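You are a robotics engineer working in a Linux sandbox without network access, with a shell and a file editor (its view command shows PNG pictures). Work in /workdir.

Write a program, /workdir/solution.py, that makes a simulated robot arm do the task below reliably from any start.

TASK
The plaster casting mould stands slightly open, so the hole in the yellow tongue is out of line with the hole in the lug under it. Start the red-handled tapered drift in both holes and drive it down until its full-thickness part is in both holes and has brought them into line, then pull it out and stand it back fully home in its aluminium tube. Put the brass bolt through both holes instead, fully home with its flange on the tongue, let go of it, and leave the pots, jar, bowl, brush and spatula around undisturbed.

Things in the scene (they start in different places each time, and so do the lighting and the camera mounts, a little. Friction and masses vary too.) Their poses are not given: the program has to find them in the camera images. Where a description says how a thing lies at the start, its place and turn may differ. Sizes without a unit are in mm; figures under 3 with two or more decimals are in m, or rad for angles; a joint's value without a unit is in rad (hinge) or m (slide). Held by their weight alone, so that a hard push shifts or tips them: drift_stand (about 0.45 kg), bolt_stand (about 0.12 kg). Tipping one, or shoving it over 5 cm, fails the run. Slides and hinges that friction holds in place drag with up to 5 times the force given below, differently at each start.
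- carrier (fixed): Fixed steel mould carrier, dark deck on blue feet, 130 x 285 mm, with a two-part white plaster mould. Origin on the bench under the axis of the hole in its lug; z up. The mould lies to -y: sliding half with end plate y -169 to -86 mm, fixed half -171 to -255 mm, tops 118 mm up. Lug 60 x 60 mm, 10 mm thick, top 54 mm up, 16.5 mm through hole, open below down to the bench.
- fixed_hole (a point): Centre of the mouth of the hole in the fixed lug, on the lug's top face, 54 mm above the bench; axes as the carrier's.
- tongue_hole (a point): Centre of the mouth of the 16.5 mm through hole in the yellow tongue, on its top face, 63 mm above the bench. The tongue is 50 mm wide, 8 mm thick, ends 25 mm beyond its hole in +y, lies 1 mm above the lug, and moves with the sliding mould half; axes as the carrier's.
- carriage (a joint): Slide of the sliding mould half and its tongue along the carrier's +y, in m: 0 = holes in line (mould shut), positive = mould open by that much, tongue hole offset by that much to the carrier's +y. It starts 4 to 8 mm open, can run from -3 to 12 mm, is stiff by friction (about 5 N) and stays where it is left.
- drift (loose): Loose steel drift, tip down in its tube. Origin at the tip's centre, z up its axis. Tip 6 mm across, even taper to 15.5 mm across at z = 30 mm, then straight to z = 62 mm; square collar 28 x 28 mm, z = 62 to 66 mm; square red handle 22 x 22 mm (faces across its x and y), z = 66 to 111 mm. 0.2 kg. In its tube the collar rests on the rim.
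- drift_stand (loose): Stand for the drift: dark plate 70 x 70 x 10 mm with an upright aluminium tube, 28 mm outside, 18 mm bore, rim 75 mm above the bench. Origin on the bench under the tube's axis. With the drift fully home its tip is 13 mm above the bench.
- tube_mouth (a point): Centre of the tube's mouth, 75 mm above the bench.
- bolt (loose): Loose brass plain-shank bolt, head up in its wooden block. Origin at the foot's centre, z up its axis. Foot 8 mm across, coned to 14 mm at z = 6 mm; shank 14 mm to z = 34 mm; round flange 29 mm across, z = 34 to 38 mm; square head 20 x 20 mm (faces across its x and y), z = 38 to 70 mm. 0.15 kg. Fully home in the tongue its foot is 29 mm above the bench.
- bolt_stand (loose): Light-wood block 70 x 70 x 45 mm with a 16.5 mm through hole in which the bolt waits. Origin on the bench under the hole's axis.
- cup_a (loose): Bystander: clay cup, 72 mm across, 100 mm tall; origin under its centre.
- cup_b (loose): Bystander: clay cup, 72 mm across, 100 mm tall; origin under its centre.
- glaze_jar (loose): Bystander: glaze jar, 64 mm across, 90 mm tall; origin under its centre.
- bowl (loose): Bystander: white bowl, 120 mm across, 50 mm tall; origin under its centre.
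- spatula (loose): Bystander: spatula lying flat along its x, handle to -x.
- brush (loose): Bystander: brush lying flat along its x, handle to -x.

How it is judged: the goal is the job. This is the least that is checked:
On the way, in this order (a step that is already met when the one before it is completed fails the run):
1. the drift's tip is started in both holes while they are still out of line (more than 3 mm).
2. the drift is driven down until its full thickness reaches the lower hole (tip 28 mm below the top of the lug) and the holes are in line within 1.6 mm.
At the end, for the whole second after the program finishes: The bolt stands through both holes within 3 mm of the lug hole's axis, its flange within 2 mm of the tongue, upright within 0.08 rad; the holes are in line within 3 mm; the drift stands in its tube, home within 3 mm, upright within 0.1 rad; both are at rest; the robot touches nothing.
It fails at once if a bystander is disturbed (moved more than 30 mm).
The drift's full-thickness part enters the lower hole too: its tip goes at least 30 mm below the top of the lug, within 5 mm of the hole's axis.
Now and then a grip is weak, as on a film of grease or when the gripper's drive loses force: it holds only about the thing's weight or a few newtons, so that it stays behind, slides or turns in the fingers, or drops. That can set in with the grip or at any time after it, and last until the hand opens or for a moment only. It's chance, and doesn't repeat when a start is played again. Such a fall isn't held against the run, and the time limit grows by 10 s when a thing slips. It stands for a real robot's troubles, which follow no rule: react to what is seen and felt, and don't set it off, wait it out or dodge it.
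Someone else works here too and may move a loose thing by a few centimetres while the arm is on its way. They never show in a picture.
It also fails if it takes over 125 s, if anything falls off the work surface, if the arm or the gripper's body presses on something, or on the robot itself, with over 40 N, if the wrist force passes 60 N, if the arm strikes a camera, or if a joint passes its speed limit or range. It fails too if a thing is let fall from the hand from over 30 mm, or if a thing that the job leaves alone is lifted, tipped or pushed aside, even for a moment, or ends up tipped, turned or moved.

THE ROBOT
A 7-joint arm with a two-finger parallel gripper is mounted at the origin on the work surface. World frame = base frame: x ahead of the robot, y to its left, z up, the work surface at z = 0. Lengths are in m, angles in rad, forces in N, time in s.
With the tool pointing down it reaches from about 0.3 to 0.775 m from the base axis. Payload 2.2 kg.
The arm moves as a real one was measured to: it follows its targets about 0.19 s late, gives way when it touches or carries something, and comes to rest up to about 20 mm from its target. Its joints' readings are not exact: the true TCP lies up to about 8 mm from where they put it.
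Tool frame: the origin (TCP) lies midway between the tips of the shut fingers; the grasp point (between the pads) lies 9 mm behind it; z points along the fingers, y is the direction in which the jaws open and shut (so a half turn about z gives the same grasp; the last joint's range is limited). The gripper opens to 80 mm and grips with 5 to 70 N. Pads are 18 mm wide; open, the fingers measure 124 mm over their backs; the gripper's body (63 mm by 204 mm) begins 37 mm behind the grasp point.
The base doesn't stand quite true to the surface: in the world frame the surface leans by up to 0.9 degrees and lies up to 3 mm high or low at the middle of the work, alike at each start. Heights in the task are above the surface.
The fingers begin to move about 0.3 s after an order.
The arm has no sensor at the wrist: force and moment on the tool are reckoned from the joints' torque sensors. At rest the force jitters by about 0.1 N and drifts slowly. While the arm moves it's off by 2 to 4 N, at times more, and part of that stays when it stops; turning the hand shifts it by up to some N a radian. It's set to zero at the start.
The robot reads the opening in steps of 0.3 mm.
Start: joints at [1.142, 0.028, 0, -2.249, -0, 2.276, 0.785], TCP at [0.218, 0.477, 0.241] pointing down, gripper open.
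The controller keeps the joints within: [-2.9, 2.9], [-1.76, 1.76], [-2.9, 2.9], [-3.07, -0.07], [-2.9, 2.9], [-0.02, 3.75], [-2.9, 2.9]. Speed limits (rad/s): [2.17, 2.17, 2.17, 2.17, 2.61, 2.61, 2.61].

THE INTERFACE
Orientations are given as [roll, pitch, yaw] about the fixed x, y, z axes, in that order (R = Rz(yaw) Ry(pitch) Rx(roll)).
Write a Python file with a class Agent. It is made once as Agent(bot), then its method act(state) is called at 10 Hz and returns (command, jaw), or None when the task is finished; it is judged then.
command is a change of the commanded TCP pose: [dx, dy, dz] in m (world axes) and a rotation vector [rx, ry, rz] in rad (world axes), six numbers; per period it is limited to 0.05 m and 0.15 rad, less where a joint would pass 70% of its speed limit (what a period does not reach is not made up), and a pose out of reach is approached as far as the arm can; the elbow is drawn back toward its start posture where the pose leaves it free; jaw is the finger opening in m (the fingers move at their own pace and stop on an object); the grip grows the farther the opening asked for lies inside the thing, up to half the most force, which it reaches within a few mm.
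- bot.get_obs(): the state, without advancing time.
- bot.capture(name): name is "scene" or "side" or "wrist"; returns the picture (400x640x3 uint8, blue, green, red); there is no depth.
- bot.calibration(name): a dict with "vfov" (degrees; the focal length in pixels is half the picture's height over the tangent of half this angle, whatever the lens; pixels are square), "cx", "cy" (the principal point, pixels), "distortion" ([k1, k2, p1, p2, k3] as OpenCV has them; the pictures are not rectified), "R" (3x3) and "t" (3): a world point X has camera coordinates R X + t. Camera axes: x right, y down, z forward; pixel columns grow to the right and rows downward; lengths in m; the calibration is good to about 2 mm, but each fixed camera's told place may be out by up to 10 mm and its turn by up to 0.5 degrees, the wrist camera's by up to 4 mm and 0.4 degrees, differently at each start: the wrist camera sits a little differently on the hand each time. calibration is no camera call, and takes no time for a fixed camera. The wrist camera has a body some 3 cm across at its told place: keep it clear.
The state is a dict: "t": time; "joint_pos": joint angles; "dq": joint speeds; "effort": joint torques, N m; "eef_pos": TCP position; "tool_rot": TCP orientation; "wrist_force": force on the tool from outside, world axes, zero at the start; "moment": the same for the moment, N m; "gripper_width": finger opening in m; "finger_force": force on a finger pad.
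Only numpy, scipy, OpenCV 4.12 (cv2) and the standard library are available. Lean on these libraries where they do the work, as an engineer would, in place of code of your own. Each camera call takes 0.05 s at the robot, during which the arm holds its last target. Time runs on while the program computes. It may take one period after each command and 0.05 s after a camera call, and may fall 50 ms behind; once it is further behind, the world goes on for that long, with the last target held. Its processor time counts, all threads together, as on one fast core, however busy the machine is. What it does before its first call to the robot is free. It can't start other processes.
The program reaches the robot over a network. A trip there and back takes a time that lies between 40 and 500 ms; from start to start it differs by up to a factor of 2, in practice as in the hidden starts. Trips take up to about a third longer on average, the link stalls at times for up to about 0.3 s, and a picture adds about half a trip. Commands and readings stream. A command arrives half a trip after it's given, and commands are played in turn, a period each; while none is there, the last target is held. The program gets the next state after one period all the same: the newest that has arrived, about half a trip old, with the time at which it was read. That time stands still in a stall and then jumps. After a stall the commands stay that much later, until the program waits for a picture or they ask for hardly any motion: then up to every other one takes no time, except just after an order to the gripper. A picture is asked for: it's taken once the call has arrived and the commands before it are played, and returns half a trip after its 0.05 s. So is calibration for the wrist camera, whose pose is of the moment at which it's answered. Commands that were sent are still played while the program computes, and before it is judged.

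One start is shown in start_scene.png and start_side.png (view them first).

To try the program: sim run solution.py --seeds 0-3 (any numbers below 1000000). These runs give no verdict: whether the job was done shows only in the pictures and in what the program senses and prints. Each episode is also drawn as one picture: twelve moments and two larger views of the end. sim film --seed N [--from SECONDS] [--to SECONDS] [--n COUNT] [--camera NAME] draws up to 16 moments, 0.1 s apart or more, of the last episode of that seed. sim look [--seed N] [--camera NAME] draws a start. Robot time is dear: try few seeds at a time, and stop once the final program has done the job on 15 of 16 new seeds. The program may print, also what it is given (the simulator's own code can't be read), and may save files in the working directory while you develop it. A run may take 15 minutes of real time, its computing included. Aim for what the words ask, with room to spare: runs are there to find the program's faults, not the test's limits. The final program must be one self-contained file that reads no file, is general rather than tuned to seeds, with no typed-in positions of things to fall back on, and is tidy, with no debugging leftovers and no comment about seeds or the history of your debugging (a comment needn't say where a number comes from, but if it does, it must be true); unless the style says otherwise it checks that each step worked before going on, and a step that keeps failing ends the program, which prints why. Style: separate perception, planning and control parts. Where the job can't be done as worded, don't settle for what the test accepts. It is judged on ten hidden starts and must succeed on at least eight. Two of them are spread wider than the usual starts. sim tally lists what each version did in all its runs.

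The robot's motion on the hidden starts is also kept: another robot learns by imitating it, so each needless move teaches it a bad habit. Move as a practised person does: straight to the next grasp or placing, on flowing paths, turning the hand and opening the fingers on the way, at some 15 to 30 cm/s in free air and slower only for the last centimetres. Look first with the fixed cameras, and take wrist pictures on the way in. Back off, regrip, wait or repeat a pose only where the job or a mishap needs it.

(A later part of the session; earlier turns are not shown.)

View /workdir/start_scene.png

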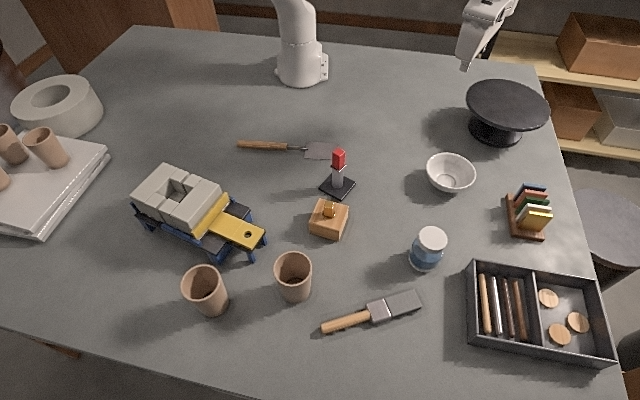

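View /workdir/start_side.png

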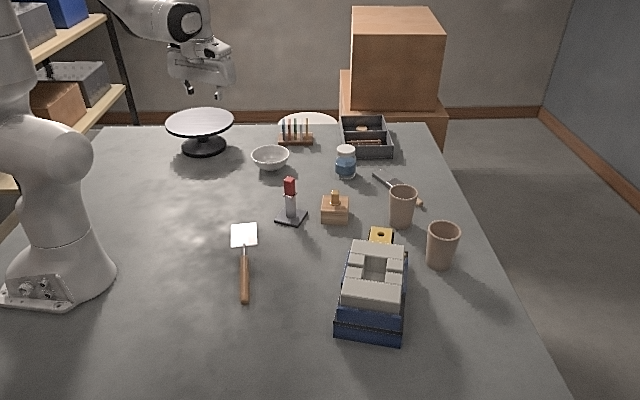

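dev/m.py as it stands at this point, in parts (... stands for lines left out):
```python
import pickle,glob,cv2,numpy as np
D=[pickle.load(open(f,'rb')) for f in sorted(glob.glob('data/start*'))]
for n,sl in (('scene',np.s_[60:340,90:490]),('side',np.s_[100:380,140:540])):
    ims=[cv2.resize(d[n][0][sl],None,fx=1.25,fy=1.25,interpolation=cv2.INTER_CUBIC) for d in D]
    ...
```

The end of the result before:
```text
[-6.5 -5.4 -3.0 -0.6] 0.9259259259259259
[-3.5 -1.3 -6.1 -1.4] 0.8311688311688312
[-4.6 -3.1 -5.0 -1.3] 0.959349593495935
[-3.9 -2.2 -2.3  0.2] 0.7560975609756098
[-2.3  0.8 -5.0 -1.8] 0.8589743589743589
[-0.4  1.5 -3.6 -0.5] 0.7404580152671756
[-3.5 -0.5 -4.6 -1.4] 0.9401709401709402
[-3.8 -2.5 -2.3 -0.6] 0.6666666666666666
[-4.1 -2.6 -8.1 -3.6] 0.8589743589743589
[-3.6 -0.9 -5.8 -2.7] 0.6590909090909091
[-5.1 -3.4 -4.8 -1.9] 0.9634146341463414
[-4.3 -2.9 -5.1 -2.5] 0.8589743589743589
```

```bash
cd /workdir; cp solution.py dev/v1.py; python3 - <<'E'
s=open('dev/perc.py').read()
s=s[:s.index("RED, YELLOW, WOOD, BLUE")]
head='''"""Line up the mould's holes with the drift, stand the drift back in its tube, and fit the bolt.

Perception  fits edge models of the things to the pictures: roughly in a fixed camera, then to about
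            a millimetre in one wrist picture before each grasp or insertion.
Planning    chooses hand poses and flowing paths over a height map of the bench.
Control     streams the paths, cancels the arm's friction and lag, and lowers things by feel.
The job     strings the steps together, checks each, and recovers from slips.
"""
import itertools
from collections import deque
from dataclasses import dataclass
from typing import NamedTuple

import cv2
import numpy as np
from scipy.spatial.transform import Rotation

cv2.setNumThreads(1)

MM = 1e-3
QUARTER = np.pi / 2
UP = np.array([0.0, 0.0, 1.0])


class Trouble(Exception):
    """A step did not work."""


class Dropped(Trouble):
    """The held thing has left the fingers."""


'''
s=head+s[s.index("# ---------------------------------------------------------------- geometry"):]
s=s.replace('''def rotvec_of(R):
    return Rotation.from_matrix(R[:3, :3]).as_rotvec()
''','''def rotvec_of(T):
    return Rotation.from_matrix(T[:3, :3]).as_rotvec()


def difference(a, b):
    """Shift and turn, in the parent's axes, from pose b to pose a."""
    return np.r_[(a - b)[:3, 3], rotvec_of(a[:3, :3] @ b[:3, :3].T)]


def nudged(T, change):
    """T after a shift and a turn about its own origin, both in its parent's axes."""
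    result = pose(rotvec=change[3:]) @ T
    result[:3, 3] = T[:3, 3] + change[:3]
    return result


def tool_of(state):
    return pose(state["eef_pos"], Rotation.from_euler("xyz", state["tool_rot"]).as_rotvec())
''')
s=s.replace('''    return v / np.maximum(np.linalg.norm(v, axis=-1, keepdims=True), 1e-12)
''','''    return v / np.maximum(np.linalg.norm(v, axis=-1, keepdims=True), 1e-12)


FLIP = pose(rotvec=(np.pi, 0, 0))
PADS = -9 * MM * UP
''')
s=s.replace("EDGE_STEP = 2 * MM\nOUTLINE_WEIGHT = 120\n","# A part's edges(eye) yields points, their directions, and the points from which to test for hiding.\n\nEDGE_STEP = 2 * MM\n")
s=s.replace("            weights = clarity / (1 + (misfit / (0.35 * span)) ** 2) ** 2 * OUTLINE_WEIGHT / len(points)","            weights = OUTLINE_WEIGHT / len(points) * clarity / (1 + (misfit / (0.35 * span)) ** 2) ** 2")
s=s.replace("# ---------------------------------------------------------------- perception: pictures\n",'''def corners_of(parts):
    return np.vstack([part.corners for part in parts])


@dataclass(eq=False)
class Pin:
    """A thing that is held by its square top end and put into holes; heights from its lower end."""
    name: str
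    parts: list
    top_parts: list
    colour: tuple
    coloured: list
    length: float
    width: float
    shoulder: float
    grip: float
    weight: float
    lying_tilts: tuple


# Colours are a range of hue in degrees (red = 0) and a least saturation.
RED, YELLOW, BRASS, WOOD = ((-25, 12), 0.3), ((33, 62), 0.36), ((28, 60), 0.27), ((20, 48), 0.22)
DRIFT_PIN = Pin("drift", DRIFT, GRIP_END, RED, HANDLE, length=111 * MM, width=22 * MM, shoulder=62 * MM,
                grip=76 * MM, weight=2.0, lying_tilts=(0.07, -0.18))
BOLT_PIN = Pin("bolt", BOLT, HEAD, BRASS, BOLT, length=70 * MM, width=20 * MM, shoulder=34 * MM,
               grip=50 * MM, weight=1.5, lying_tilts=(0.14, -0.26))
TUBE_TOP, BLOCK_TOP, TONGUE_TOP, LUG_TOP = 75 * MM, 45 * MM, 63 * MM, 54 * MM


@dataclass(eq=False)
class Socket:
    """A hole that takes a pin; the pose is that of the point on the bench under it."""
    parts: list
    top: float
    pose: np.ndarray

    @property
    def mouth(self):
        return apply(self.pose, UP * self.top)

    def home(self, pin, yaw):
        """Pose of the pin when it is fully home."""
        return self.pose @ upright(UP * (self.top - pin.shoulder), yaw - yaw_of(self.pose))


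# ---------------------------------------------------------------- perception: pictures

OUTLINE_WEIGHT = 120

''')
s=s.replace("np.vstack([part.corners for part in parts]).mean(axis=0)","corners_of(parts).mean(axis=0)")
s=s.replace('''    """One rectified picture and where it was taken from."""''','''    """One rectified, colour-balanced picture, where it was taken from, and what blocks the sight."""''')
s=s.replace('''    def grain(self):''','''    def patches(self, colour, height, least):
        """Places within the arm's reach of colour patches at a height and of at least some area (m^2)."""
        mask = cv2.morphologyEx(self.colour(*colour), cv2.MORPH_OPEN, np.ones((3, 3), np.uint8))
        _, _, stats, centres = cv2.connectedComponentsWithStats(mask)
        places = self.at_height(centres[1:], height)
        areas = stats[1:, cv2.CC_STAT_AREA] * np.sum((places - self.eye) ** 2, axis=1) / self.focal ** 2
        radii = np.hypot(*places[:, :2].T)
        return places[(areas > least) & (radii > 0.22) & (radii < 0.82) & (places[:, 0] > 0.1)]

    def grain(self):''')
s=s.replace('''class Fit(NamedTuple):
    pose: np.ndarray
    support: float
''','''class Fit(NamedTuple):
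    pose: np.ndarray
    support: float


def best_of(fits):
    return max(fits, key=lambda fit: fit.support, default=Fit(np.eye(4), 0.0))


def confirmed(fit, least, what):
    if fit.support < least:
        raise Trouble(f"cannot make out the {what} (match {fit.support:.2f})")
    return fit.pose


def turned(T, period, step):
    """T at all turns about its z axis within a period."""
    return [T @ upright((0, 0, 0), yaw) for yaw in np.arange(-period / 2, period / 2, step)]
''')
s=s.replace("    layers = [cv2.GaussianBlur(cv2.resize(view.grain(), None, fx=scale, fy=scale, interpolation=cv2.INTER_AREA), (0, 0), 0.8)]\n","    grain = cv2.resize(view.grain(), None, fx=scale, fy=scale, interpolation=cv2.INTER_AREA)\n    layers = [cv2.GaussianBlur(grain, (0, 0), 0.8)]\n")
open('dev/a.py','w').write(s)
E
cat > dev/b.py <<'E'
# ---------------------------------------------------------------- perception: finding the things

def camera_of(calibration):
    T = np.eye(4)
    T[:3, :3], T[:3, 3] = calibration["R"], calibration["t"]
    return inv(T)


class Cameras:
    """Takes the pictures."""

    def __init__(self, bot):
        self.bot = bot
        self.lens = bot.calibration("wrist")
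        state = bot.get_obs()
        self.mount = inv(tool_of(state)) @ camera_of(self.lens)
        # The pads' place in the picture tells where the camera really sits on the hand.
        view = View(bot.capture("wrist"), self.lens, self.mount)
        pads = [PadOutline(state["gripper_width"])]
        starts = (search(view, pads, [pose(UP * z * MM)], 6 * MM).pose for z in (-3, -1, 1, 3))
        fit = best_of(refine(view, pads, start, (0.003,) * 6, prior=np.eye(4)) for start in starts)
        if fit.support > 0.55:
            self.mount = inv(fit.pose) @ self.mount

    def fixed(self, name):
        calibration = self.bot.calibration(name)
        return View(self.bot.capture(name), calibration, camera_of(calibration))

    def wrist(self):
        """A wrist picture and the state that goes with it, taken again if the arm was still moving."""
        for _ in range(3):
            picture = self.bot.capture("wrist")
            state = self.bot.get_obs()
            if np.abs(state["dq"][:6]).max() < 0.06:
                break
        view = View(picture, self.lens, tool_of(state) @ self.mount)
        view.blockers.append((fingers(state["gripper_width"]), tool_of(state)))
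        return view, state


def from_afar(view, parts, start):
    return refine(view, parts, start, (0.01, 0.01, 1e-4, 1e-4, 1e-4, 0.3), spans=(2, 1.5, 1.5)).pose


def survey(view, second_view):
    """Rough poses of the drift, the tongue, the block and the bolt in the fixed cameras.

    second_view() is called only for a thing that the first view does not show clearly.
    """
    def spot(what, parts, colour, area, rise, period, reach):
        def best_in(v):
            middle = corners_of(parts)[:, 2].mean() + rise
            return best_of(search(v, parts, turned(upright((x, y, rise), 0), period, 0.15), reach, v.colour(*colour))
                           for x, y, _ in v.patches(colour, middle, area)), v

        fit, seen_in = best_in(view)
        if fit.support < 1.08:
            fit, seen_in = max((fit, view), best_in(second_view()), key=lambda found: found[0].support)
        T = from_afar(seen_in, parts, confirmed(fit, 0.8, what))
        view.blockers.append((parts, T))
        return T

    drift = spot("drift", HANDLE, RED, 2e-4, TUBE_TOP - DRIFT_PIN.shoulder, QUARTER, 0.01)
    tongue = spot("tongue", TONGUE + END_PLATE, YELLOW, 1.5e-3, 0, 2 * np.pi, 0.08)
    block = spot("bolt's block", BLOCK, WOOD, 2e-3, 0, QUARTER, 0.04)
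    bolt = search(view, HEAD, turned(shifted(block, UP * (BLOCK_TOP - BOLT_PIN.shoulder)), QUARTER, 0.13), 2 * MM)
    return drift, tongue, block, from_afar(view, HEAD, bolt.pose)


def close_up(view, parts, guess, reach, period, height, doubt, colour=None, coloured=None):
    """Fit of upright parts within reach of a guess whose height is in so much doubt."""
    mask = view.colour(*colour) if colour else None
    rough = search(view, parts, turned(guess, period, 0.12), reach, mask, coloured).pose
    starts = (search(view, parts, turned(shifted(rough, UP * dz), 0.12, 0.04), 4 * MM, mask, coloured).pose
              for dz in (-doubt, 0, doubt))
    spread = (0.01, 0.01, 0.7 * doubt, 0.01, 0.01, 0.3)
    return best_of(refine(view, parts, start, spread, rough, UP * height) for start in starts)


def along_sight(view, T, point, rise):
    """T raised or lowered without moving one of its points in the picture."""
    sight = apply(T, point) - view.eye
    return shifted(T, sight / sight[2] * rise)


def find_drift_in_stand(view, guess):
    """Poses of the drift and of its stand."""
    tip = TUBE_TOP - DRIFT_PIN.shoulder
    drift = confirmed(close_up(view, GRIP_END, guess, 0.08, QUARTER, 0.09, 4 * MM, RED, HANDLE), 0.6, "drift")
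    view.blockers.append((GRIP_END, drift))
    stand = close_up(view, STAND[:2], drift @ pose(-UP * tip), 5 * MM, QUARTER, 0.01, 4 * MM)
    if stand.support > 0.4:
        drift = along_sight(view, drift, UP * 0.09, (stand.pose[2, 3] + tip - drift[2, 3]) / 2)
    return drift, upright(drift[:3, 3] - UP * tip, yaw_of(stand.pose))


def find_stand(view, guess):
    return confirmed(close_up(view, STAND, guess, 0.07, QUARTER, TUBE_TOP, 2 * MM), 0.42, "drift's stand")


def find_bolt_in_block(view, guess):
    """Poses of the bolt and of its block."""
    block = confirmed(close_up(view, BLOCK, guess, 0.08, QUARTER, BLOCK_TOP, 4 * MM, WOOD), 0.55, "bolt's block")
    rough = search(view, HEAD, turned(block @ pose(UP * (BLOCK_TOP - BOLT_PIN.shoulder)), QUARTER, 0.08), 2 * MM)
    bolt = refine(view, HEAD, rough.pose, (0.001, 0.001, 0.0005, 0.003, 0.003, 0.3))
    return confirmed(bolt, 0.42, "bolt"), block


def find_tongue(view, guess, opening):
    """Pose of the tongue, given about how far the mould is open."""
    rough = confirmed(close_up(view, TONGUE, guess, 0.035, 0.36, TONGUE_TOP, 5 * MM, YELLOW), 0.45, "tongue")
    view.blockers.append((END_PLATE + MOULD, rough))
    mouth = UP * TONGUE_TOP
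    # The wide deck fixes the distance; the tongue alone then fixes its hole.
    whole = best_of(refine(view, TONGUE + deck(opening), along_sight(view, rough, mouth, dz * MM),
                           (0.01, 0.01, 0.004, 0.008, 0.008, 0.1), pivot=mouth, spans=(2, 2, 1.5, 1.5))
                    for dz in (-4, -2, 0, 2, 4))
    return refine(view, TONGUE, whole.pose, (0.003, 0.003, 3e-4, 0.001, 0.001, 0.01),
                  pivot=mouth, spans=(2, 1.5, 1.5)).pose


def find_in_holes(view, pin, holes):
    """Pose of a pin that stands in the mould's holes, home or not."""
    mask = view.colour(*RED) if pin is DRIFT_PIN else None
    home = holes.home(pin, 0)
    view.blockers.append((END_PLATE + MOULD, holes.pose))
    spread = (0.004, 0.004, 0.002, 0.03, 0.03, 0.3)

    def fit_at(rise):
        rough = search(view, pin.top_parts, turned(shifted(home, UP * rise), QUARTER, 0.1),
                       3 * MM + rise / 4, mask, pin.coloured)
        return refine(view, pin.top_parts, rough.pose, spread, pivot=UP * pin.grip)

    at_home = fit_at(0)
    raised = best_of(fit_at(rise) for rise in np.arange(7 * MM, pin.shoulder - 5 * MM, 7 * MM))
    return confirmed(raised if raised.support > at_home.support + 0.08 else at_home, 0.42, pin.name)


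def lying_poses(pin, place, yaws):
    """Poses of the pin lying on a level surface with its top end over a place."""
    for tilt in pin.lying_tilts:
        T = pose(rotvec=(0, QUARTER + tilt, 0)) @ pose(-UP * pin.grip)
        T = shifted(T, -UP * apply(T, corners_of(pin.parts))[:, 2].min())
        for yaw in yaws:
            yield upright(place, yaw) @ T


def find_lying(view, pin, level):
    """Best match of the pin lying on the bench, wherever a patch of its colour shows."""
    mask = view.colour(*pin.colour)
    yaws = np.arange(0, 2 * np.pi, 0.2)
    return best_of(search(view, pin.parts, list(lying_poses(pin, (x, y, level), yaws)), 0.035, mask, pin.coloured)
                   for x, y, _ in view.patches(pin.colour, level + 0.015, 3e-4))


def find_lying_near(view, pin, guess, level):
    """Exact pose of the pin that lies about where guessed."""
    place = np.r_[apply(guess, UP * pin.grip)[:2], level]
    yaws = np.arctan2(guess[1, 2], guess[0, 2]) + np.arange(-0.3, 0.31, 0.05)
    rough = search(view, pin.parts, list(lying_poses(pin, place, yaws)), 0.03, view.colour(*pin.colour), pin.coloured)
    fit = refine(view, pin.parts, rough.pose, (0.002, 0.005, 0.005, 0.1, 0.03, 0.03), pivot=UP * pin.grip)
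    return confirmed(fit, 0.4, f"fallen {pin.name}")


def find_held(view, tool, pin, parts, grasp):
    """Pose of the held pin in the tool frame; it may have slid or turned since it was as 'grasp' says."""
    pivot = apply(inv(grasp), PADS)
    spread = (0.002, 0.001, 0.002, 0.01, 0.015, 0.01)
    expected = tool @ grasp
    starts = (search(view, parts, [expected @ pose(UP * dz * MM)], 2 * MM).pose for dz in (0, -2, 2, -4, 4))
    fit = best_of(refine(view, parts, start, spread, expected, pivot) for start in starts)

    turns = np.array([tool @ pose(PADS + (x * MM, 0, 0), (0, pitch, 0)) @ pose(-PADS) @ grasp
                      for pitch in sorted(np.arange(-0.45, 0.46, 0.03), key=abs) for x in (0, -3, 3)])
    slides = np.arange(pivot[2] - pin.length - 6 * MM, pivot[2] - pin.shoulder - 11 * MM, MM)
    poses = (turns[:, None] @ np.array([pose(UP * slide) for slide in sorted(slides, key=abs)])).reshape(-1, 4, 4)
    slipped = best_of(refine(view, parts, poses[k], spread, pivot=pivot)
                      for k in np.argsort(scan(view, parts, poses))[-4:])
    if slipped.support > fit.support + 0.08:
        fit = slipped
    view.blockers.append((parts, fit.pose))
    return inv(tool) @ confirmed(fit, 0.4, f"{pin.name} in the hand")


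class Relief:
    """Height map of the bench: the bystanders as a fixed camera saw them, and the known solids."""

    CELL, CORNER, CELLS = 4 * MM, np.array([0.0, -0.6]), (250, 350)
    TALLEST_BYSTANDER, MARGIN = 0.1, 3

    def __init__(self, view, solids):
        """Whatever stands out from the grey bench and is no known solid is taken to be a bystander."""
        mask = view.colour((-60, 300), 0.2) | (cv2.blur(view.image, (3, 3)).min(axis=2) > 0.62)
        known = np.zeros_like(mask)
        for parts, T in solids:
            fill(known, view.silhouette(parts, T), 1)
        mask[cv2.dilate(known, np.ones((7, 7), np.uint8)) > 0] = 0
        for operation in (cv2.MORPH_CLOSE, cv2.MORPH_OPEN):
            mask = cv2.morphologyEx(mask, operation, cv2.getStructuringElement(cv2.MORPH_ELLIPSE, (13, 13)))
        columns, rows = np.meshgrid(*map(np.arange, self.CELLS))
        ground = np.dstack([columns * self.CELL + self.CORNER[0], rows * self.CELL + self.CORNER[1], 0 * rows])
        solid = np.ones(rows.shape, np.uint8)
        self.bystanders = np.zeros(rows.shape, np.float32)
        for z in np.arange(0.025, self.TALLEST_BYSTANDER, 0.02):
            solid &= sample(mask, view.project(ground + UP * z))
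            self.bystanders[solid > 0] = min(z + 0.02, self.TALLEST_BYSTANDER)
        self.update(solids)

    def update(self, solids):
        heights = self.bystanders.copy()
        blocks = [apply(T, part.corners) for parts, T in solids for part in parts if len(part.corners)]
        for corners in blocks:
            layer = np.zeros_like(heights)
            outline = cv2.convexHull(((corners[:, :2] - self.CORNER) / self.CELL).astype(np.float32))
            fill(layer, [outline], float(corners[:, 2].max()))
            heights = np.maximum(heights, layer)
        self.heights = cv2.dilate(heights, cv2.getStructuringElement(cv2.MORPH_ELLIPSE, (2 * self.MARGIN + 1,) * 2))

    def under(self, points):
        cells = np.clip(np.round((points[:, :2] - self.CORNER) / self.CELL).astype(int), 0, np.array(self.CELLS) - 1)
        return self.heights[cells[:, 1], cells[:, 0]]


# ---------------------------------------------------------------- planning

PERIOD = 0.1
SPEED, ACCELERATION, TURN_RATE, TURN_ACCELERATION = 0.3, 1.3, 1.15, 6.0
LINED_UP = 14 * MM
LAST_JOINT_MIDDLE, LAST_JOINT_RANGE = 0.785, 2.6


def lattice(low, high):
    axes = [np.linspace(a, b, int((b - a) / 10) + 2) for a, b in zip(low, high)]
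    return np.stack(np.meshgrid(*axes), axis=-1).reshape(-1, 3) * MM


# The gripper's body, the wrist camera and the wrist, in the tool frame.
HAND = np.vstack([lattice((-31.5, -102, -106), (31.5, 102, -46)), lattice((60, -26, -110), (96, 10, -75)),
                  lattice((-45, -45, -220), (45, 45, -106))])


def hand_at(position, yaw):
    """Tool pose pointing down."""
    return upright(position, yaw) @ FLIP


def twist(T):
    """Turn of the hand about the vertical, from the middle of the last joint's range."""
    heading = np.arctan2(T[0, 1], -T[1, 1])
    return wrap(heading - np.arctan2(T[1, 3], T[0, 3]) - LAST_JOINT_MIDDLE)


def heading_of(T):
    """Yaw of the hand, counted so that turning evenly between two of them stays within the joint's range."""
    return twist(T) + np.arctan2(T[1, 3], T[0, 3]) + LAST_JOINT_MIDDLE


def headroom(T, relief):
    points = apply(T, HAND)
    return np.min(points[:, 2] - relief.under(points))


def cruise_height(a, b, relief, gap):
    """Height at which whatever hangs lowest passes from a to b."""
    spread = lattice((-30, -30, 0), (30, 30, 0))
    corridor = (np.linspace(a, b, 30)[:, None] + spread).reshape(-1, 3)
    return max(relief.under(corridor).max() + gap, relief.TALLEST_BYSTANDER + 0.012)


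def plan_grasp(pin, T, headings, relief):
    """Tool pose for taking a standing pin: the hand clear of obstacles, and turning least between the headings."""
    options = []
    for face in turned(T, 2 * np.pi, QUARTER):
        tool = face @ pose(UP * pin.grip) @ FLIP
        if abs(twist(tool)) < LAST_JOINT_RANGE:
            lift = max(0.008 - headroom(tool, relief), 0)
            cost = sum((heading_of(tool) - other) ** 2 for other in headings) + 300 * lift
            options.append((cost, tool @ pose(-UP * min(lift, pin.length - pin.grip - 0.014))))
    return min(options, key=lambda option: option[0])[1]


def plan_lying_grasp(pin, T, relief):
    """Tool pose for taking a lying pin, leaning over its top end so that the pin can be turned upright."""
    pads = apply(T, UP * (pin.length + pin.shoulder + 7 * MM) / 2) + UP * 4 * MM
    tool = hand_at(pads, np.arctan2(-T[1, 2], -T[0, 2]))
    excess = twist(tool) - np.clip(twist(tool), -LAST_JOINT_RANGE - 0.15, LAST_JOINT_RANGE + 0.15)
    tool = nudged(tool, np.r_[0, 0, 0, -UP * excess])
    for lean in (0.75, 0.62, 0.5, 0.38):
        leaning = tool @ pose(rotvec=(0, lean, 0)) @ pose(-PADS)
        if headroom(leaning, relief) > 3 * MM:
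            return leaning
    raise Trouble(f"the {pin.name} lies too close to other things for the hand")


def plan_insertion(socket, depth, grasp, heading, relief):
    """Tool pose with the held pin so deep in the socket: the hand clear, within reach, near a heading."""
    def cost(tool):
        wrist = np.hypot(*apply(tool, -0.22 * UP)[:2])
        return ((heading_of(tool) - heading) ** 2 + 1000 * max(0.008 - headroom(tool, relief), 0)
                + 100 * max(wrist - 0.7, 0.33 - wrist, 0) + 100 * (abs(twist(tool)) > LAST_JOINT_RANGE))

    return min((T @ inv(grasp) for T in turned(socket.pose @ upright(UP * (socket.top - depth), heading - yaw_of(socket.pose)),
                                               2 * np.pi, np.pi / 12)), key=cost)


def ease(share):
    share = np.clip(share, 0, 1)
    return share * share * (3 - 2 * share)


def duration(distance, angle=0.0):
    """Time for an eased stroke."""
    return max(1.5 * distance / SPEED, np.sqrt(6 * distance / ACCELERATION),
               1.5 * angle / TURN_RATE, np.sqrt(6 * angle / TURN_ACCELERATION), PERIOD)


def path(start, end, over=0.0, clear=0.0):
    """Tool poses, a period apart, of one flowing move.

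    The hand rises to the height 'over', sets off sideways once above 'clear', and sinks as it arrives.
    """
    top = max(start[2, 3], end[2, 3], over)
    rise, sink = top - start[2, 3], top - end[2, 3]
    across = (end - start)[:3, 3] * (1, 1, 0)
    swing = heading_of(end) - heading_of(start)
    tilt = difference(pose(rotvec=-UP * swing) @ end, start)[3:]
    t_rise, t_sink = 1.3 * duration(rise), duration(sink)
    t_across = duration(np.linalg.norm(across), abs(swing) + 1.5 * np.linalg.norm(tilt))
    set_off = 0.0
    while start[2, 3] + rise * ease(set_off / t_rise) < min(clear, top) - 0.1 * MM:
        set_off += PERIOD / 4
    if rise == 0 and end[2, 3] >= over:
        sink_from, t_sink = 0.0, max(t_sink, t_across)
    else:
        sink_from = max(t_rise, set_off + t_across - 0.6 * t_sink)
    for t in np.arange(PERIOD, max(set_off + t_across, sink_from + t_sink * (sink > 0)) + PERIOD, PERIOD):
        share = ease((t - set_off) / t_across)
        T = pose(rotvec=UP * swing * share) @ pose(rotvec=tilt * share) @ start
        height = rise * ease(t / t_rise) - sink * ease((t - sink_from) / t_sink)
        T[:3, 3] = start[:3, 3] + across * share + UP * height
        yield T


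class Descent:
    """The way from the tool pose 'start' down to 'goal', by the depth of the working point.

    Depth counts from a mouth that lies 'length' above the goal; the hand lines up before it gets
    there. track(depth) is an offset from the straight way.
    """

    def __init__(self, start, goal, point, length, track=lambda depth: 0):
        self.goal, self.point, self.length, self.track = goal, point, length, track
        self.mouth = apply(goal, point) + UP * length
        gap = apply(start, point) - self.mouth
        self.first = -gap[2]
        self.run = max(gap[2] - LINED_UP, 3 * MM)
        self.aside = gap * (1, 1, 0) - track(self.first)
        self.turn = difference(start, goal)[3:]
        self.lining_pace = min(0.06, self.run / duration(1.5 * np.linalg.norm(self.aside), np.linalg.norm(self.turn)))

    def at(self, depth):
        share = 1 - ease((depth - self.first) / self.run)
        T = pose(rotvec=self.turn * share) @ self.goal
        return shifted(T, self.mouth - UP * depth + self.aside * share + self.track(depth) - apply(T, self.point))

    def depth_of(self, tool):
        return self.mouth[2] - apply(tool, self.point)[2]


def drift_track(tongue):
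    """Offset of the drift's tip from the tongue's hole, by its depth below the tongue's top.

    The tip enters on the side where the holes overlap and leans that way on its way down to the
    lug, so that it finds the lower hole whether the mould is open by 4 or by 8 mm.
    """
    return lambda depth: -tongue[:3, 1] * np.interp(depth / MM, (0, 5, 20, 39), (2.5, 4.5, 4.5, 5.5)) * MM


def squared_grasp(tool, pin, T):
    """Pose in the tool frame of the pin at T once the jaws have centred and squared it."""
    loose = inv(tool) @ T
    level = apply(inv(loose), PADS)[2]
    pitch = np.arctan2(-loose[0, 2], -loose[2, 2])
    return pose(apply(loose, UP * level) * (1, 0, 1), (0, pitch, 0)) @ FLIP @ pose(-UP * level)


def is_leaning(grasp):
    return grasp[2, 2] > -np.cos(0.5)


E
python3 - <<'E'
s=open('dev/rest.py').read()
c=s[s.index("# ---------------------------------------------------------------- control"):s.index("    def lower(")]
a=c.index("def difference(a, b)"); b=c.index("class Progress"); c=c[:a]+c[b:]
c=c.replace("(twist * QUARTER, 0, 0)) @ pose((0, 0, d)) for a, d, twist in\n             ((0, 0.333, 0), (0, 0, -1), (0, 0.316, 1), (0.0825, 0, 1), (-0.0825, 0.384, -1), (0, 0, 1), (0.088, 0, 1))]","(quarters * QUARTER, 0, 0)) @ pose((0, 0, d)) for a, d, quarters in\n             ((0, 0.333, 0), (0, 0, -1), (0, 0.316, 1), (0.0825, 0, 1), (-0.0825, 0.384, -1), (0, 0, 1), (0.088, 0, 1))]\n    # Each of these has a part that acts at the tool and a part that acts at the joints.")
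c=c.replace('''        K, D, M = (J.T * at_tool @ J + at_joints for at_tool, at_joints in (self.STIFFNESS, self.DAMPING, self.INERTIA))
        torque = self.FRICTION * self.sliding + (D - self.LAG * K) @ self.rates + 0.5 * M @ speeding / PERIOD + J[2] * weight
''','''        K, D, M = (J.T * at_tool @ J + at_joints for at_tool, at_joints in (self.STIFFNESS, self.DAMPING, self.INERTIA))
        torque = (self.FRICTION * self.sliding + (D - self.LAG * K) @ self.rates
                  + 0.5 * M @ speeding / PERIOD + J[2] * weight)
''')
c=c.replace("FREE = np","GAINS = np").replace("    GIVE = 1.8 * MM\n","    GIVE_PER_NEWTON = 1.8 * MM\n    FIRM_GRIP = 24.0\n")
c=c.replace('''    @property
    def delay(self):''','''    @property
    def grips_firmly(self):
        return self.state["finger_force"] > self.FIRM_GRIP

    @property
    def delay(self):''')
c=c.replace('''        if 0 < age < self.MEMORY - 5 and np.linalg.norm(np.diff(places[age - 1:age + 2], axis=0), axis=1).min() > 8 * MM:
''','''        strides = np.linalg.norm(np.diff(places, axis=0), axis=1)
        if 0 < age < self.MEMORY - 5 and strides[age - 1:age + 1].min() > 8 * MM:
''')
c=c.replace('''            pin, self.holding = self.holding, None
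            raise Dropped(f"the {pin.name} slipped out of the fingers")''','''            raise Dropped(f"the {self.holding.name} slipped out of the fingers")''')
c+='''    def lower(self, way, end, pace, limit, done):
        """Follow a descent to the depth 'end' at pace(progress), until done(progress).

        Errors are trimmed away as far as the mouth. Against resistance the reference slows down and
        runs on past the end by as much as the arm gives way, up to the force limit(progress).
        """
        idle = self.state["wrist_force"][2]
        depth, speed = way.first, 0.0
        deepest, since = -np.inf, self.state["t"]
        while True:
            reached = way.depth_of(self.tool)
            push = self.state["wrist_force"][2] - idle
            if reached > deepest + 0.4 * MM:
                deepest, since = reached, self.state["t"]
            progress = Progress(depth, reached, push, self.state["t"] - since)
            if done(progress):
                return progress
            if push > limit(progress) or progress.stalled > 4:
                self.reference = way.at(reached)
                raise Trouble(f"blocked at a depth of {reached / MM:.0f} mm by {push:.0f} N")
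            if reached < -5 * MM:
                idle += 0.2 * np.clip(push, -1.5, 1.5)
                self.learn(self.GAINS)
            last = end + self.GIVE_PER_NEWTON * max(push - 3, 0)
            wanted = way.lining_pace if depth < way.first + way.run else pace(progress)
            speed = min(wanted * np.clip(1.1 - push / limit(progress), 0.25, 1),
                        speed + 0.04, 0.012 + 3.5 * max(end - depth, 0) + max(last - depth, 0))
            depth = min(depth + speed * PERIOD, last)
            yield from self.step(way.at(depth))

    def close_on(self, pin):
        self.jaw = pin.width - 8 * MM
        for _ in range(self.delay + 10):
            yield from self.step()
            if self.grips_firmly:
                break
        width, force = self.state["gripper_width"], self.state["finger_force"]
        if abs(width - pin.width) > 2.5 * MM or not self.grips_firmly:
            yield from self.release()
            raise Trouble(f"no firm grip on the {pin.name} ({width / MM:.1f} mm, {force:.0f} N)")

    def release(self):
        self.holding, self.jaw = None, OPEN
        yield from self.wait(3)


'''
c=c.replace("class ArmModel:","OPEN = 46 * MM\n\n\nclass ArmModel:")
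open('dev/c.py','w').write(c)
E
cat > dev/d.py <<'E'
# ---------------------------------------------------------------- the job

ATTEMPTS = 5
LOOK_ABOVE = 33 * MM
SEARCH_HEIGHT, LYING_LOOK_HEIGHT = 0.24, 0.15
DRIVE_DEPTH = TONGUE_TOP - LUG_TOP + 38 * MM
DRIVEN_DEPTH = TONGUE_TOP - LUG_TOP + 33 * MM


class Whereabouts(NamedTuple):
    """Where a pin was last known to be; the socket is None if it lies on the bench."""
    socket: Socket
    pose: np.ndarray


class Agent:
    def __init__(self, bot):
        self.bot = bot
        self.arm = None
        self.commands = self.job()

    def act(self, state):
        if self.arm:
            self.arm.state = state
        try:
            return next(self.commands, None)
        except Trouble as trouble:
            print(f"Stopped: {trouble}.")
            return None

    def job(self):
        self.get_bearings()
        yield from self.persist(self.align_holes, "line up the holes")
        yield from self.persist(self.stow_drift, "stand the drift in its tube")
        yield from self.persist(self.fit_bolt, "fit the bolt")
        print("Done: the bolt is home and the drift is back in its tube.")

    def get_bearings(self):
        self.cameras = Cameras(self.bot)
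        view = self.cameras.fixed("scene")
        drift, tongue, block, bolt = survey(view, lambda: self.cameras.fixed("side"))
        self.tube = Socket(STAND, TUBE_TOP, shifted(drift, -UP * drift[2, 3]))
        self.block = Socket(BLOCK, BLOCK_TOP, block)
        self.holes = Socket(TONGUE + END_PLATE + MOULD + deck(0), TONGUE_TOP, tongue)
        self.opening = 6 * MM
        self.whereabouts = {DRIFT_PIN: Whereabouts(self.tube, drift), BOLT_PIN: Whereabouts(self.block, bolt)}
        self.relief = Relief(view, self.solids())
        self.arm = Arm(self.bot.get_obs())

    def solids(self):
        return ([(socket.parts, socket.pose) for socket in (self.tube, self.block, self.holes)]
                + [(pin.top_parts, at.pose) for pin, at in self.whereabouts.items() if at and at.socket])

    def note(self, pin, at):
        """Record where the pin is, or None if it is in the hand or lost."""
        self.whereabouts[pin] = at
        self.relief.update(self.solids())

    def persist(self, step, what):
        for _ in range(ATTEMPTS):
            try:
                return (yield from step())
            except Dropped as trouble:
                print(f"Trying again: {trouble}.")
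                yield from self.after_drop()
            except Trouble as trouble:
                print(f"Trying again: {trouble}.")
        raise Trouble(f"could not {what} in {ATTEMPTS} attempts")

    # The three steps. Each can be taken up again from wherever a mishap left things.

    def align_holes(self):
        heading = yaw_of(self.holes.pose)
        if not self.arm.holding:
            yield from self.take(DRIFT_PIN, heading)
        if is_leaning(self.arm.grasp):
            yield from self.put(DRIFT_PIN, self.tube, heading)
            yield from self.take(DRIFT_PIN, heading)
        yield from self.drive(heading)

    def stow_drift(self):
        heading = heading_of(self.arm.reference)
        if self.arm.holding or (yield from self.take(DRIFT_PIN, heading, unless_home_in=self.tube)):
            yield from self.put(DRIFT_PIN, self.tube, heading)

    def fit_bolt(self):
        heading = yaw_of(self.holes.pose) + QUARTER
        if self.arm.holding or (yield from self.take(BOLT_PIN, heading, unless_home_in=self.holes)):
            yield from self.put(BOLT_PIN, self.holes, heading)
            yield from self.inspect(BOLT_PIN, heading_of(self.arm.reference))
            if not self.is_home(BOLT_PIN, self.holes):
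                raise Trouble("the bolt is not home")

    # Taking.

    def look(self, free=True):
        """A wrist picture; 'free' says that the arm has just arrived and touches nothing."""
        yield from self.arm.wait(3 if free else 0)
        view, state = self.cameras.wrist()
        self.arm.rested(state, free)
        return view

    def go_to(self, tool):
        """Move the empty hand."""
        start = self.arm.reference
        over = 0.0
        if np.linalg.norm((tool - start)[:2, 3]) > 0.015:
            over = cruise_height(start[:3, 3], tool[:3, 3], self.relief, 0.02)
        yield from self.arm.follow(path(start, tool, over, max(over, tool[2, 3]) - 0.014))

    def inspect(self, pin, next_heading):
        """Bring the hand over the pin and measure where it is."""
        socket, guess = self.whereabouts[pin]
        if socket:
            grasp = plan_grasp(pin, guess, (heading_of(self.arm.reference), next_heading), self.relief)
            hover = hand_at(apply(guess, UP * pin.length) + UP * LOOK_ABOVE, heading_of(grasp))
        else:
            grasp = plan_lying_grasp(pin, guess, self.relief)
            hover = hand_at((*grasp[:2, 3], LYING_LOOK_HEIGHT), heading_of(grasp))
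        self.arm.jaw = OPEN
        yield from self.go_to(hover)
        view = yield from self.look()
        self.whereabouts[pin] = None
        if socket is self.tube:
            place, socket.pose = find_drift_in_stand(view, guess)
        elif socket is self.block:
            place, socket.pose = find_bolt_in_block(view, shifted(socket.pose, UP * (self.level - socket.pose[2, 3])))
        elif socket is self.holes:
            place = find_in_holes(view, pin, socket)
        else:
            place = find_lying_near(view, pin, guess, self.level)
        self.note(pin, Whereabouts(socket, place))

    @property
    def level(self):
        """Height of the bench as the arm has measured it."""
        return (self.tube.pose[2, 3] + self.holes.pose[2, 3]) / 2

    def is_home(self, pin, socket):
        at = self.whereabouts[pin]
        return at.socket is socket and at.pose[2, 3] < socket.home(pin, 0)[2, 3] + 5 * MM

    def take(self, pin, next_heading, unless_home_in=None):
        """Grip the pin, wherever it is. Returns False if it turns out to need no moving."""
        arm = self.arm
        if not self.whereabouts[pin]:
            yield from self.look_for(pin)
        yield from self.inspect(pin, next_heading)
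        if unless_home_in and self.is_home(pin, unless_home_in):
            return False
        socket, place = self.whereabouts[pin]
        if socket:
            heading = heading_of(arm.reference)
            target = plan_grasp(pin, place, (heading, heading, next_heading), self.relief)
            length = apply(place, UP * pin.length)[2] - target[2, 3]
        else:
            target, length = plan_lying_grasp(pin, place, self.relief), 0.025
            yield from arm.follow(path(arm.reference, shifted(target, UP * 0.11)))
        way = Descent(arm.reference, target, arm.point, length)
        yield from arm.lower(way, length, lambda p: 0.08, lambda p: 12, lambda p: p.depth >= length)
        yield from arm.close_on(pin)
        arm.holding, arm.grasp = pin, squared_grasp(arm.tool, pin, place)
        self.taken_from = socket
        self.note(pin, None)
        return True

    # Carrying and inserting.

    def carry(self, socket, depth, heading, gap):
        """Bring the held pin over the socket, ready to go so deep, and see how it sits in the hand."""
        arm, pin = self.arm, self.arm.holding
        start, source = arm.reference, self.taken_from
        hover = shifted(plan_insertion(socket, depth, arm.grasp, heading, self.relief), UP * (depth + gap))
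        hang = np.linalg.norm(arm.point)
        over = cruise_height(start[:3, 3], socket.mouth, self.relief, 0.025) + hang
        clear = source.top + gap - 0.01 + hang if source else over - 0.01
        for reference in path(start, hover, max(over, clear + 0.01), clear):
            if source and not arm.grips_firmly and np.linalg.norm((arm.reference - start)[:2, 3]) < 2 * MM:
                yield from self.set_back(start)
            yield from arm.step(reference)
        self.taken_from = None
        view = yield from self.look()
        arm.grasp = find_held(view, arm.tool, pin, pin.parts, arm.grasp)
        if socket is self.holes:
            socket.pose = find_tongue(view, socket.pose, self.opening)
        else:
            socket.pose = find_stand(view, socket.pose)
        self.relief.update(self.solids())

    def way_into(self, socket, depth, **track):
        arm = self.arm
        yaw = yaw_of(arm.reference @ arm.grasp)
        inside = socket.pose @ upright(UP * (socket.top - depth), yaw - yaw_of(socket.pose))
        return Descent(arm.reference, inside @ inv(arm.grasp), arm.point, depth, **track)

    def drive(self, heading):
        """Start the drift in both holes and press it down until its full thickness is in the lower one."""
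        arm = self.arm
        yield from self.carry(self.holes, DRIVE_DEPTH, heading, 0.04)
        way = self.way_into(self.holes, DRIVE_DEPTH, track=drift_track(self.holes.pose))
        self.taken_from = self.holes
        yield from arm.lower(way, DRIVE_DEPTH, lambda p: 0.022 if p.reached < 5 * MM else 0.035,
                             lambda p: 12 if p.reached < 5 * MM else 40, lambda p: p.reached > DRIVEN_DEPTH)
        yield from arm.step(way.at(DRIVE_DEPTH))
        view = yield from self.look(free=False)
        slide = (inv(arm.grasp) @ find_held(view, arm.tool, DRIFT_PIN, GRIP_END, arm.grasp))[2, 3]
        arm.grasp = arm.grasp @ pose(UP * slide)
        depth = way.mouth[2] - apply(arm.tool, arm.point)[2]
        if depth < DRIVEN_DEPTH:
            raise Trouble(f"the drift slid in the fingers and went only {depth / MM:.0f} mm in")
        self.holes.pose = self.holes.pose @ pose((0, MM - self.opening, 0))
        self.opening = MM

    def put(self, pin, socket, heading):
        """Lower the held pin into the socket until its shoulder lands, and let go."""
        arm, home = self.arm, pin.shoulder
        yield from self.carry(socket, home, heading, pin.length - pin.grip + 7 * MM)
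        way = self.way_into(socket, home)
        self.taken_from = socket
        landed = yield from arm.lower(
            way, home + 4 * MM, lambda p: 0.028 if p.reached < 3 * MM else 0.06, lambda p: 15,
            lambda p: p.reached > home + 2 * MM or p.reached > home - 8 * MM and p.stalled > 0.15)
        yield from arm.step(way.at(landed.reached))
        self.note(pin, Whereabouts(socket, socket.home(pin, yaw_of(arm.tool @ arm.grasp))))
        yield from arm.release()

    # Mishaps.

    def set_back(self, tool):
        """The grip has weakened while the pin is still over its socket: put it down to grip it afresh."""
        arm, pin, socket = self.arm, self.arm.holding, self.taken_from
        yield from arm.follow(path(arm.reference, tool))
        self.note(pin, Whereabouts(socket, socket.home(pin, yaw_of(tool @ arm.grasp))))
        yield from arm.release()
        raise Trouble(f"the grip on the {pin.name} weakened")

    def after_drop(self):
        """Expect the pin in the socket that it was over, if any."""
        arm, pin = self.arm, self.arm.holding
        lost_at = arm.tool @ arm.grasp
        for socket in self.sockets_for(pin):
            if np.linalg.norm((lost_at - socket.pose)[:2, 3]) < 0.012:
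                self.note(pin, Whereabouts(socket, socket.home(pin, yaw_of(lost_at))))
        arm.holding, arm.jaw = None, OPEN
        yield from arm.wait(2)

    def sockets_for(self, pin):
        return self.tube if pin is DRIFT_PIN else self.block, self.holes

    def look_for(self, pin):
        """Raise the hand and search the pictures for a pin that is not where it was expected."""
        start = self.arm.reference
        self.arm.jaw = OPEN
        yield from self.go_to(hand_at((*start[:2, 3], SEARCH_HEIGHT), heading_of(start)))
        view = yield from self.look()
        for fixed in (None, "scene", "side"):
            view = self.cameras.fixed(fixed) if fixed else view
            fit = find_lying(view, pin, self.level)
            if fit.support > 1.1:
                return self.note(pin, Whereabouts(None, fit.pose))
            for socket in self.sockets_for(pin):
                mask = view.colour(*RED) if pin is DRIFT_PIN else None
                fit = search(view, pin.top_parts, turned(socket.home(pin, 0), QUARTER, 0.12), 0.015, mask, pin.coloured)
                if fit.support > (0.9 if pin is DRIFT_PIN else 0.4):
                    return self.note(pin, Whereabouts(socket, fit.pose))
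        raise Trouble(f"cannot find the {pin.name}")
E
cat dev/a.py dev/b.py dev/c.py dev/d.py > solution.py
cat > dev/t11.py <<'E'
import sys,pickle,time,glob; sys.path.insert(0,'.')
from solution import *; from viz import *
ims=[]
for f in sorted(glob.glob('data/start*')):
    d=pickle.load(open(f,'rb')); V=lambda n:View(d[n][0],d[n][1],camera_of(d[n][1])); v=V('scene'); t0=time.time()
    dr,t,b,bo=survey(v,lambda:print('side') or V('side')); t1=time.time()
    R=Relief(v,[(STAND,shifted(dr,-UP*.013)),(GRIP_END,dr),(BLOCK,b),(HEAD,bo),(TONGUE+END_PLATE+MOULD+deck(0),t)]); t2=time.time()
    try: s=survey(V('side'),lambda:V('side')); s=[np.round(np.linalg.norm((x-y)[:2,3])/MM) for x,y in zip(s,(dr,t,b,bo))]
    except Trouble as e: s=e
    print(t1-t0,t2-t1,s)
    im=cv2.applyColorMap((R.heights.T/.13*255).astype(np.uint8),cv2.COLORMAP_TURBO); ims.append(cv2.resize(im[30:240,50:320],None,fx=1.8,fy=1.8))
sheet(ims,4)
E
python3 dev/t11.py
```

View /workdir/pics/m.png

```text
0.5514588356018066 0.028609752655029297 cannot make out the tongue (match 0.00)
0.5362298488616943 0.028033733367919922 cannot make out the tongue (match 0.00)
0.5250842571258545 0.03052806854248047 cannot make out the drift (match 0.76)
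0.539203405380249 0.0291287899017334 cannot make out the tongue (match 0.00)
0.6698880195617676 0.029421567916870117 cannot make out the tongue (match 0.00)
0.5815796852111816 0.028217315673828125 cannot make out the tongue (match 0.00)
0.5484912395477295 0.02622675895690918 cannot make out the tongue (match 0.00)
0.5547633171081543 0.02761983871459961 cannot make out the tongue (match 0.00)
0.4932403564453125 0.02897810935974121 cannot make out the drift (match 0.00)
0.6001651287078857 0.031099319458007812 cannot make out the tongue (match 0.00)
0.5482072830200195 0.0326235294342041 cannot make out the drift (match 0.00)
0.7725143432617188 0.029015779495239258 cannot make out the drift (match 0.00)
```

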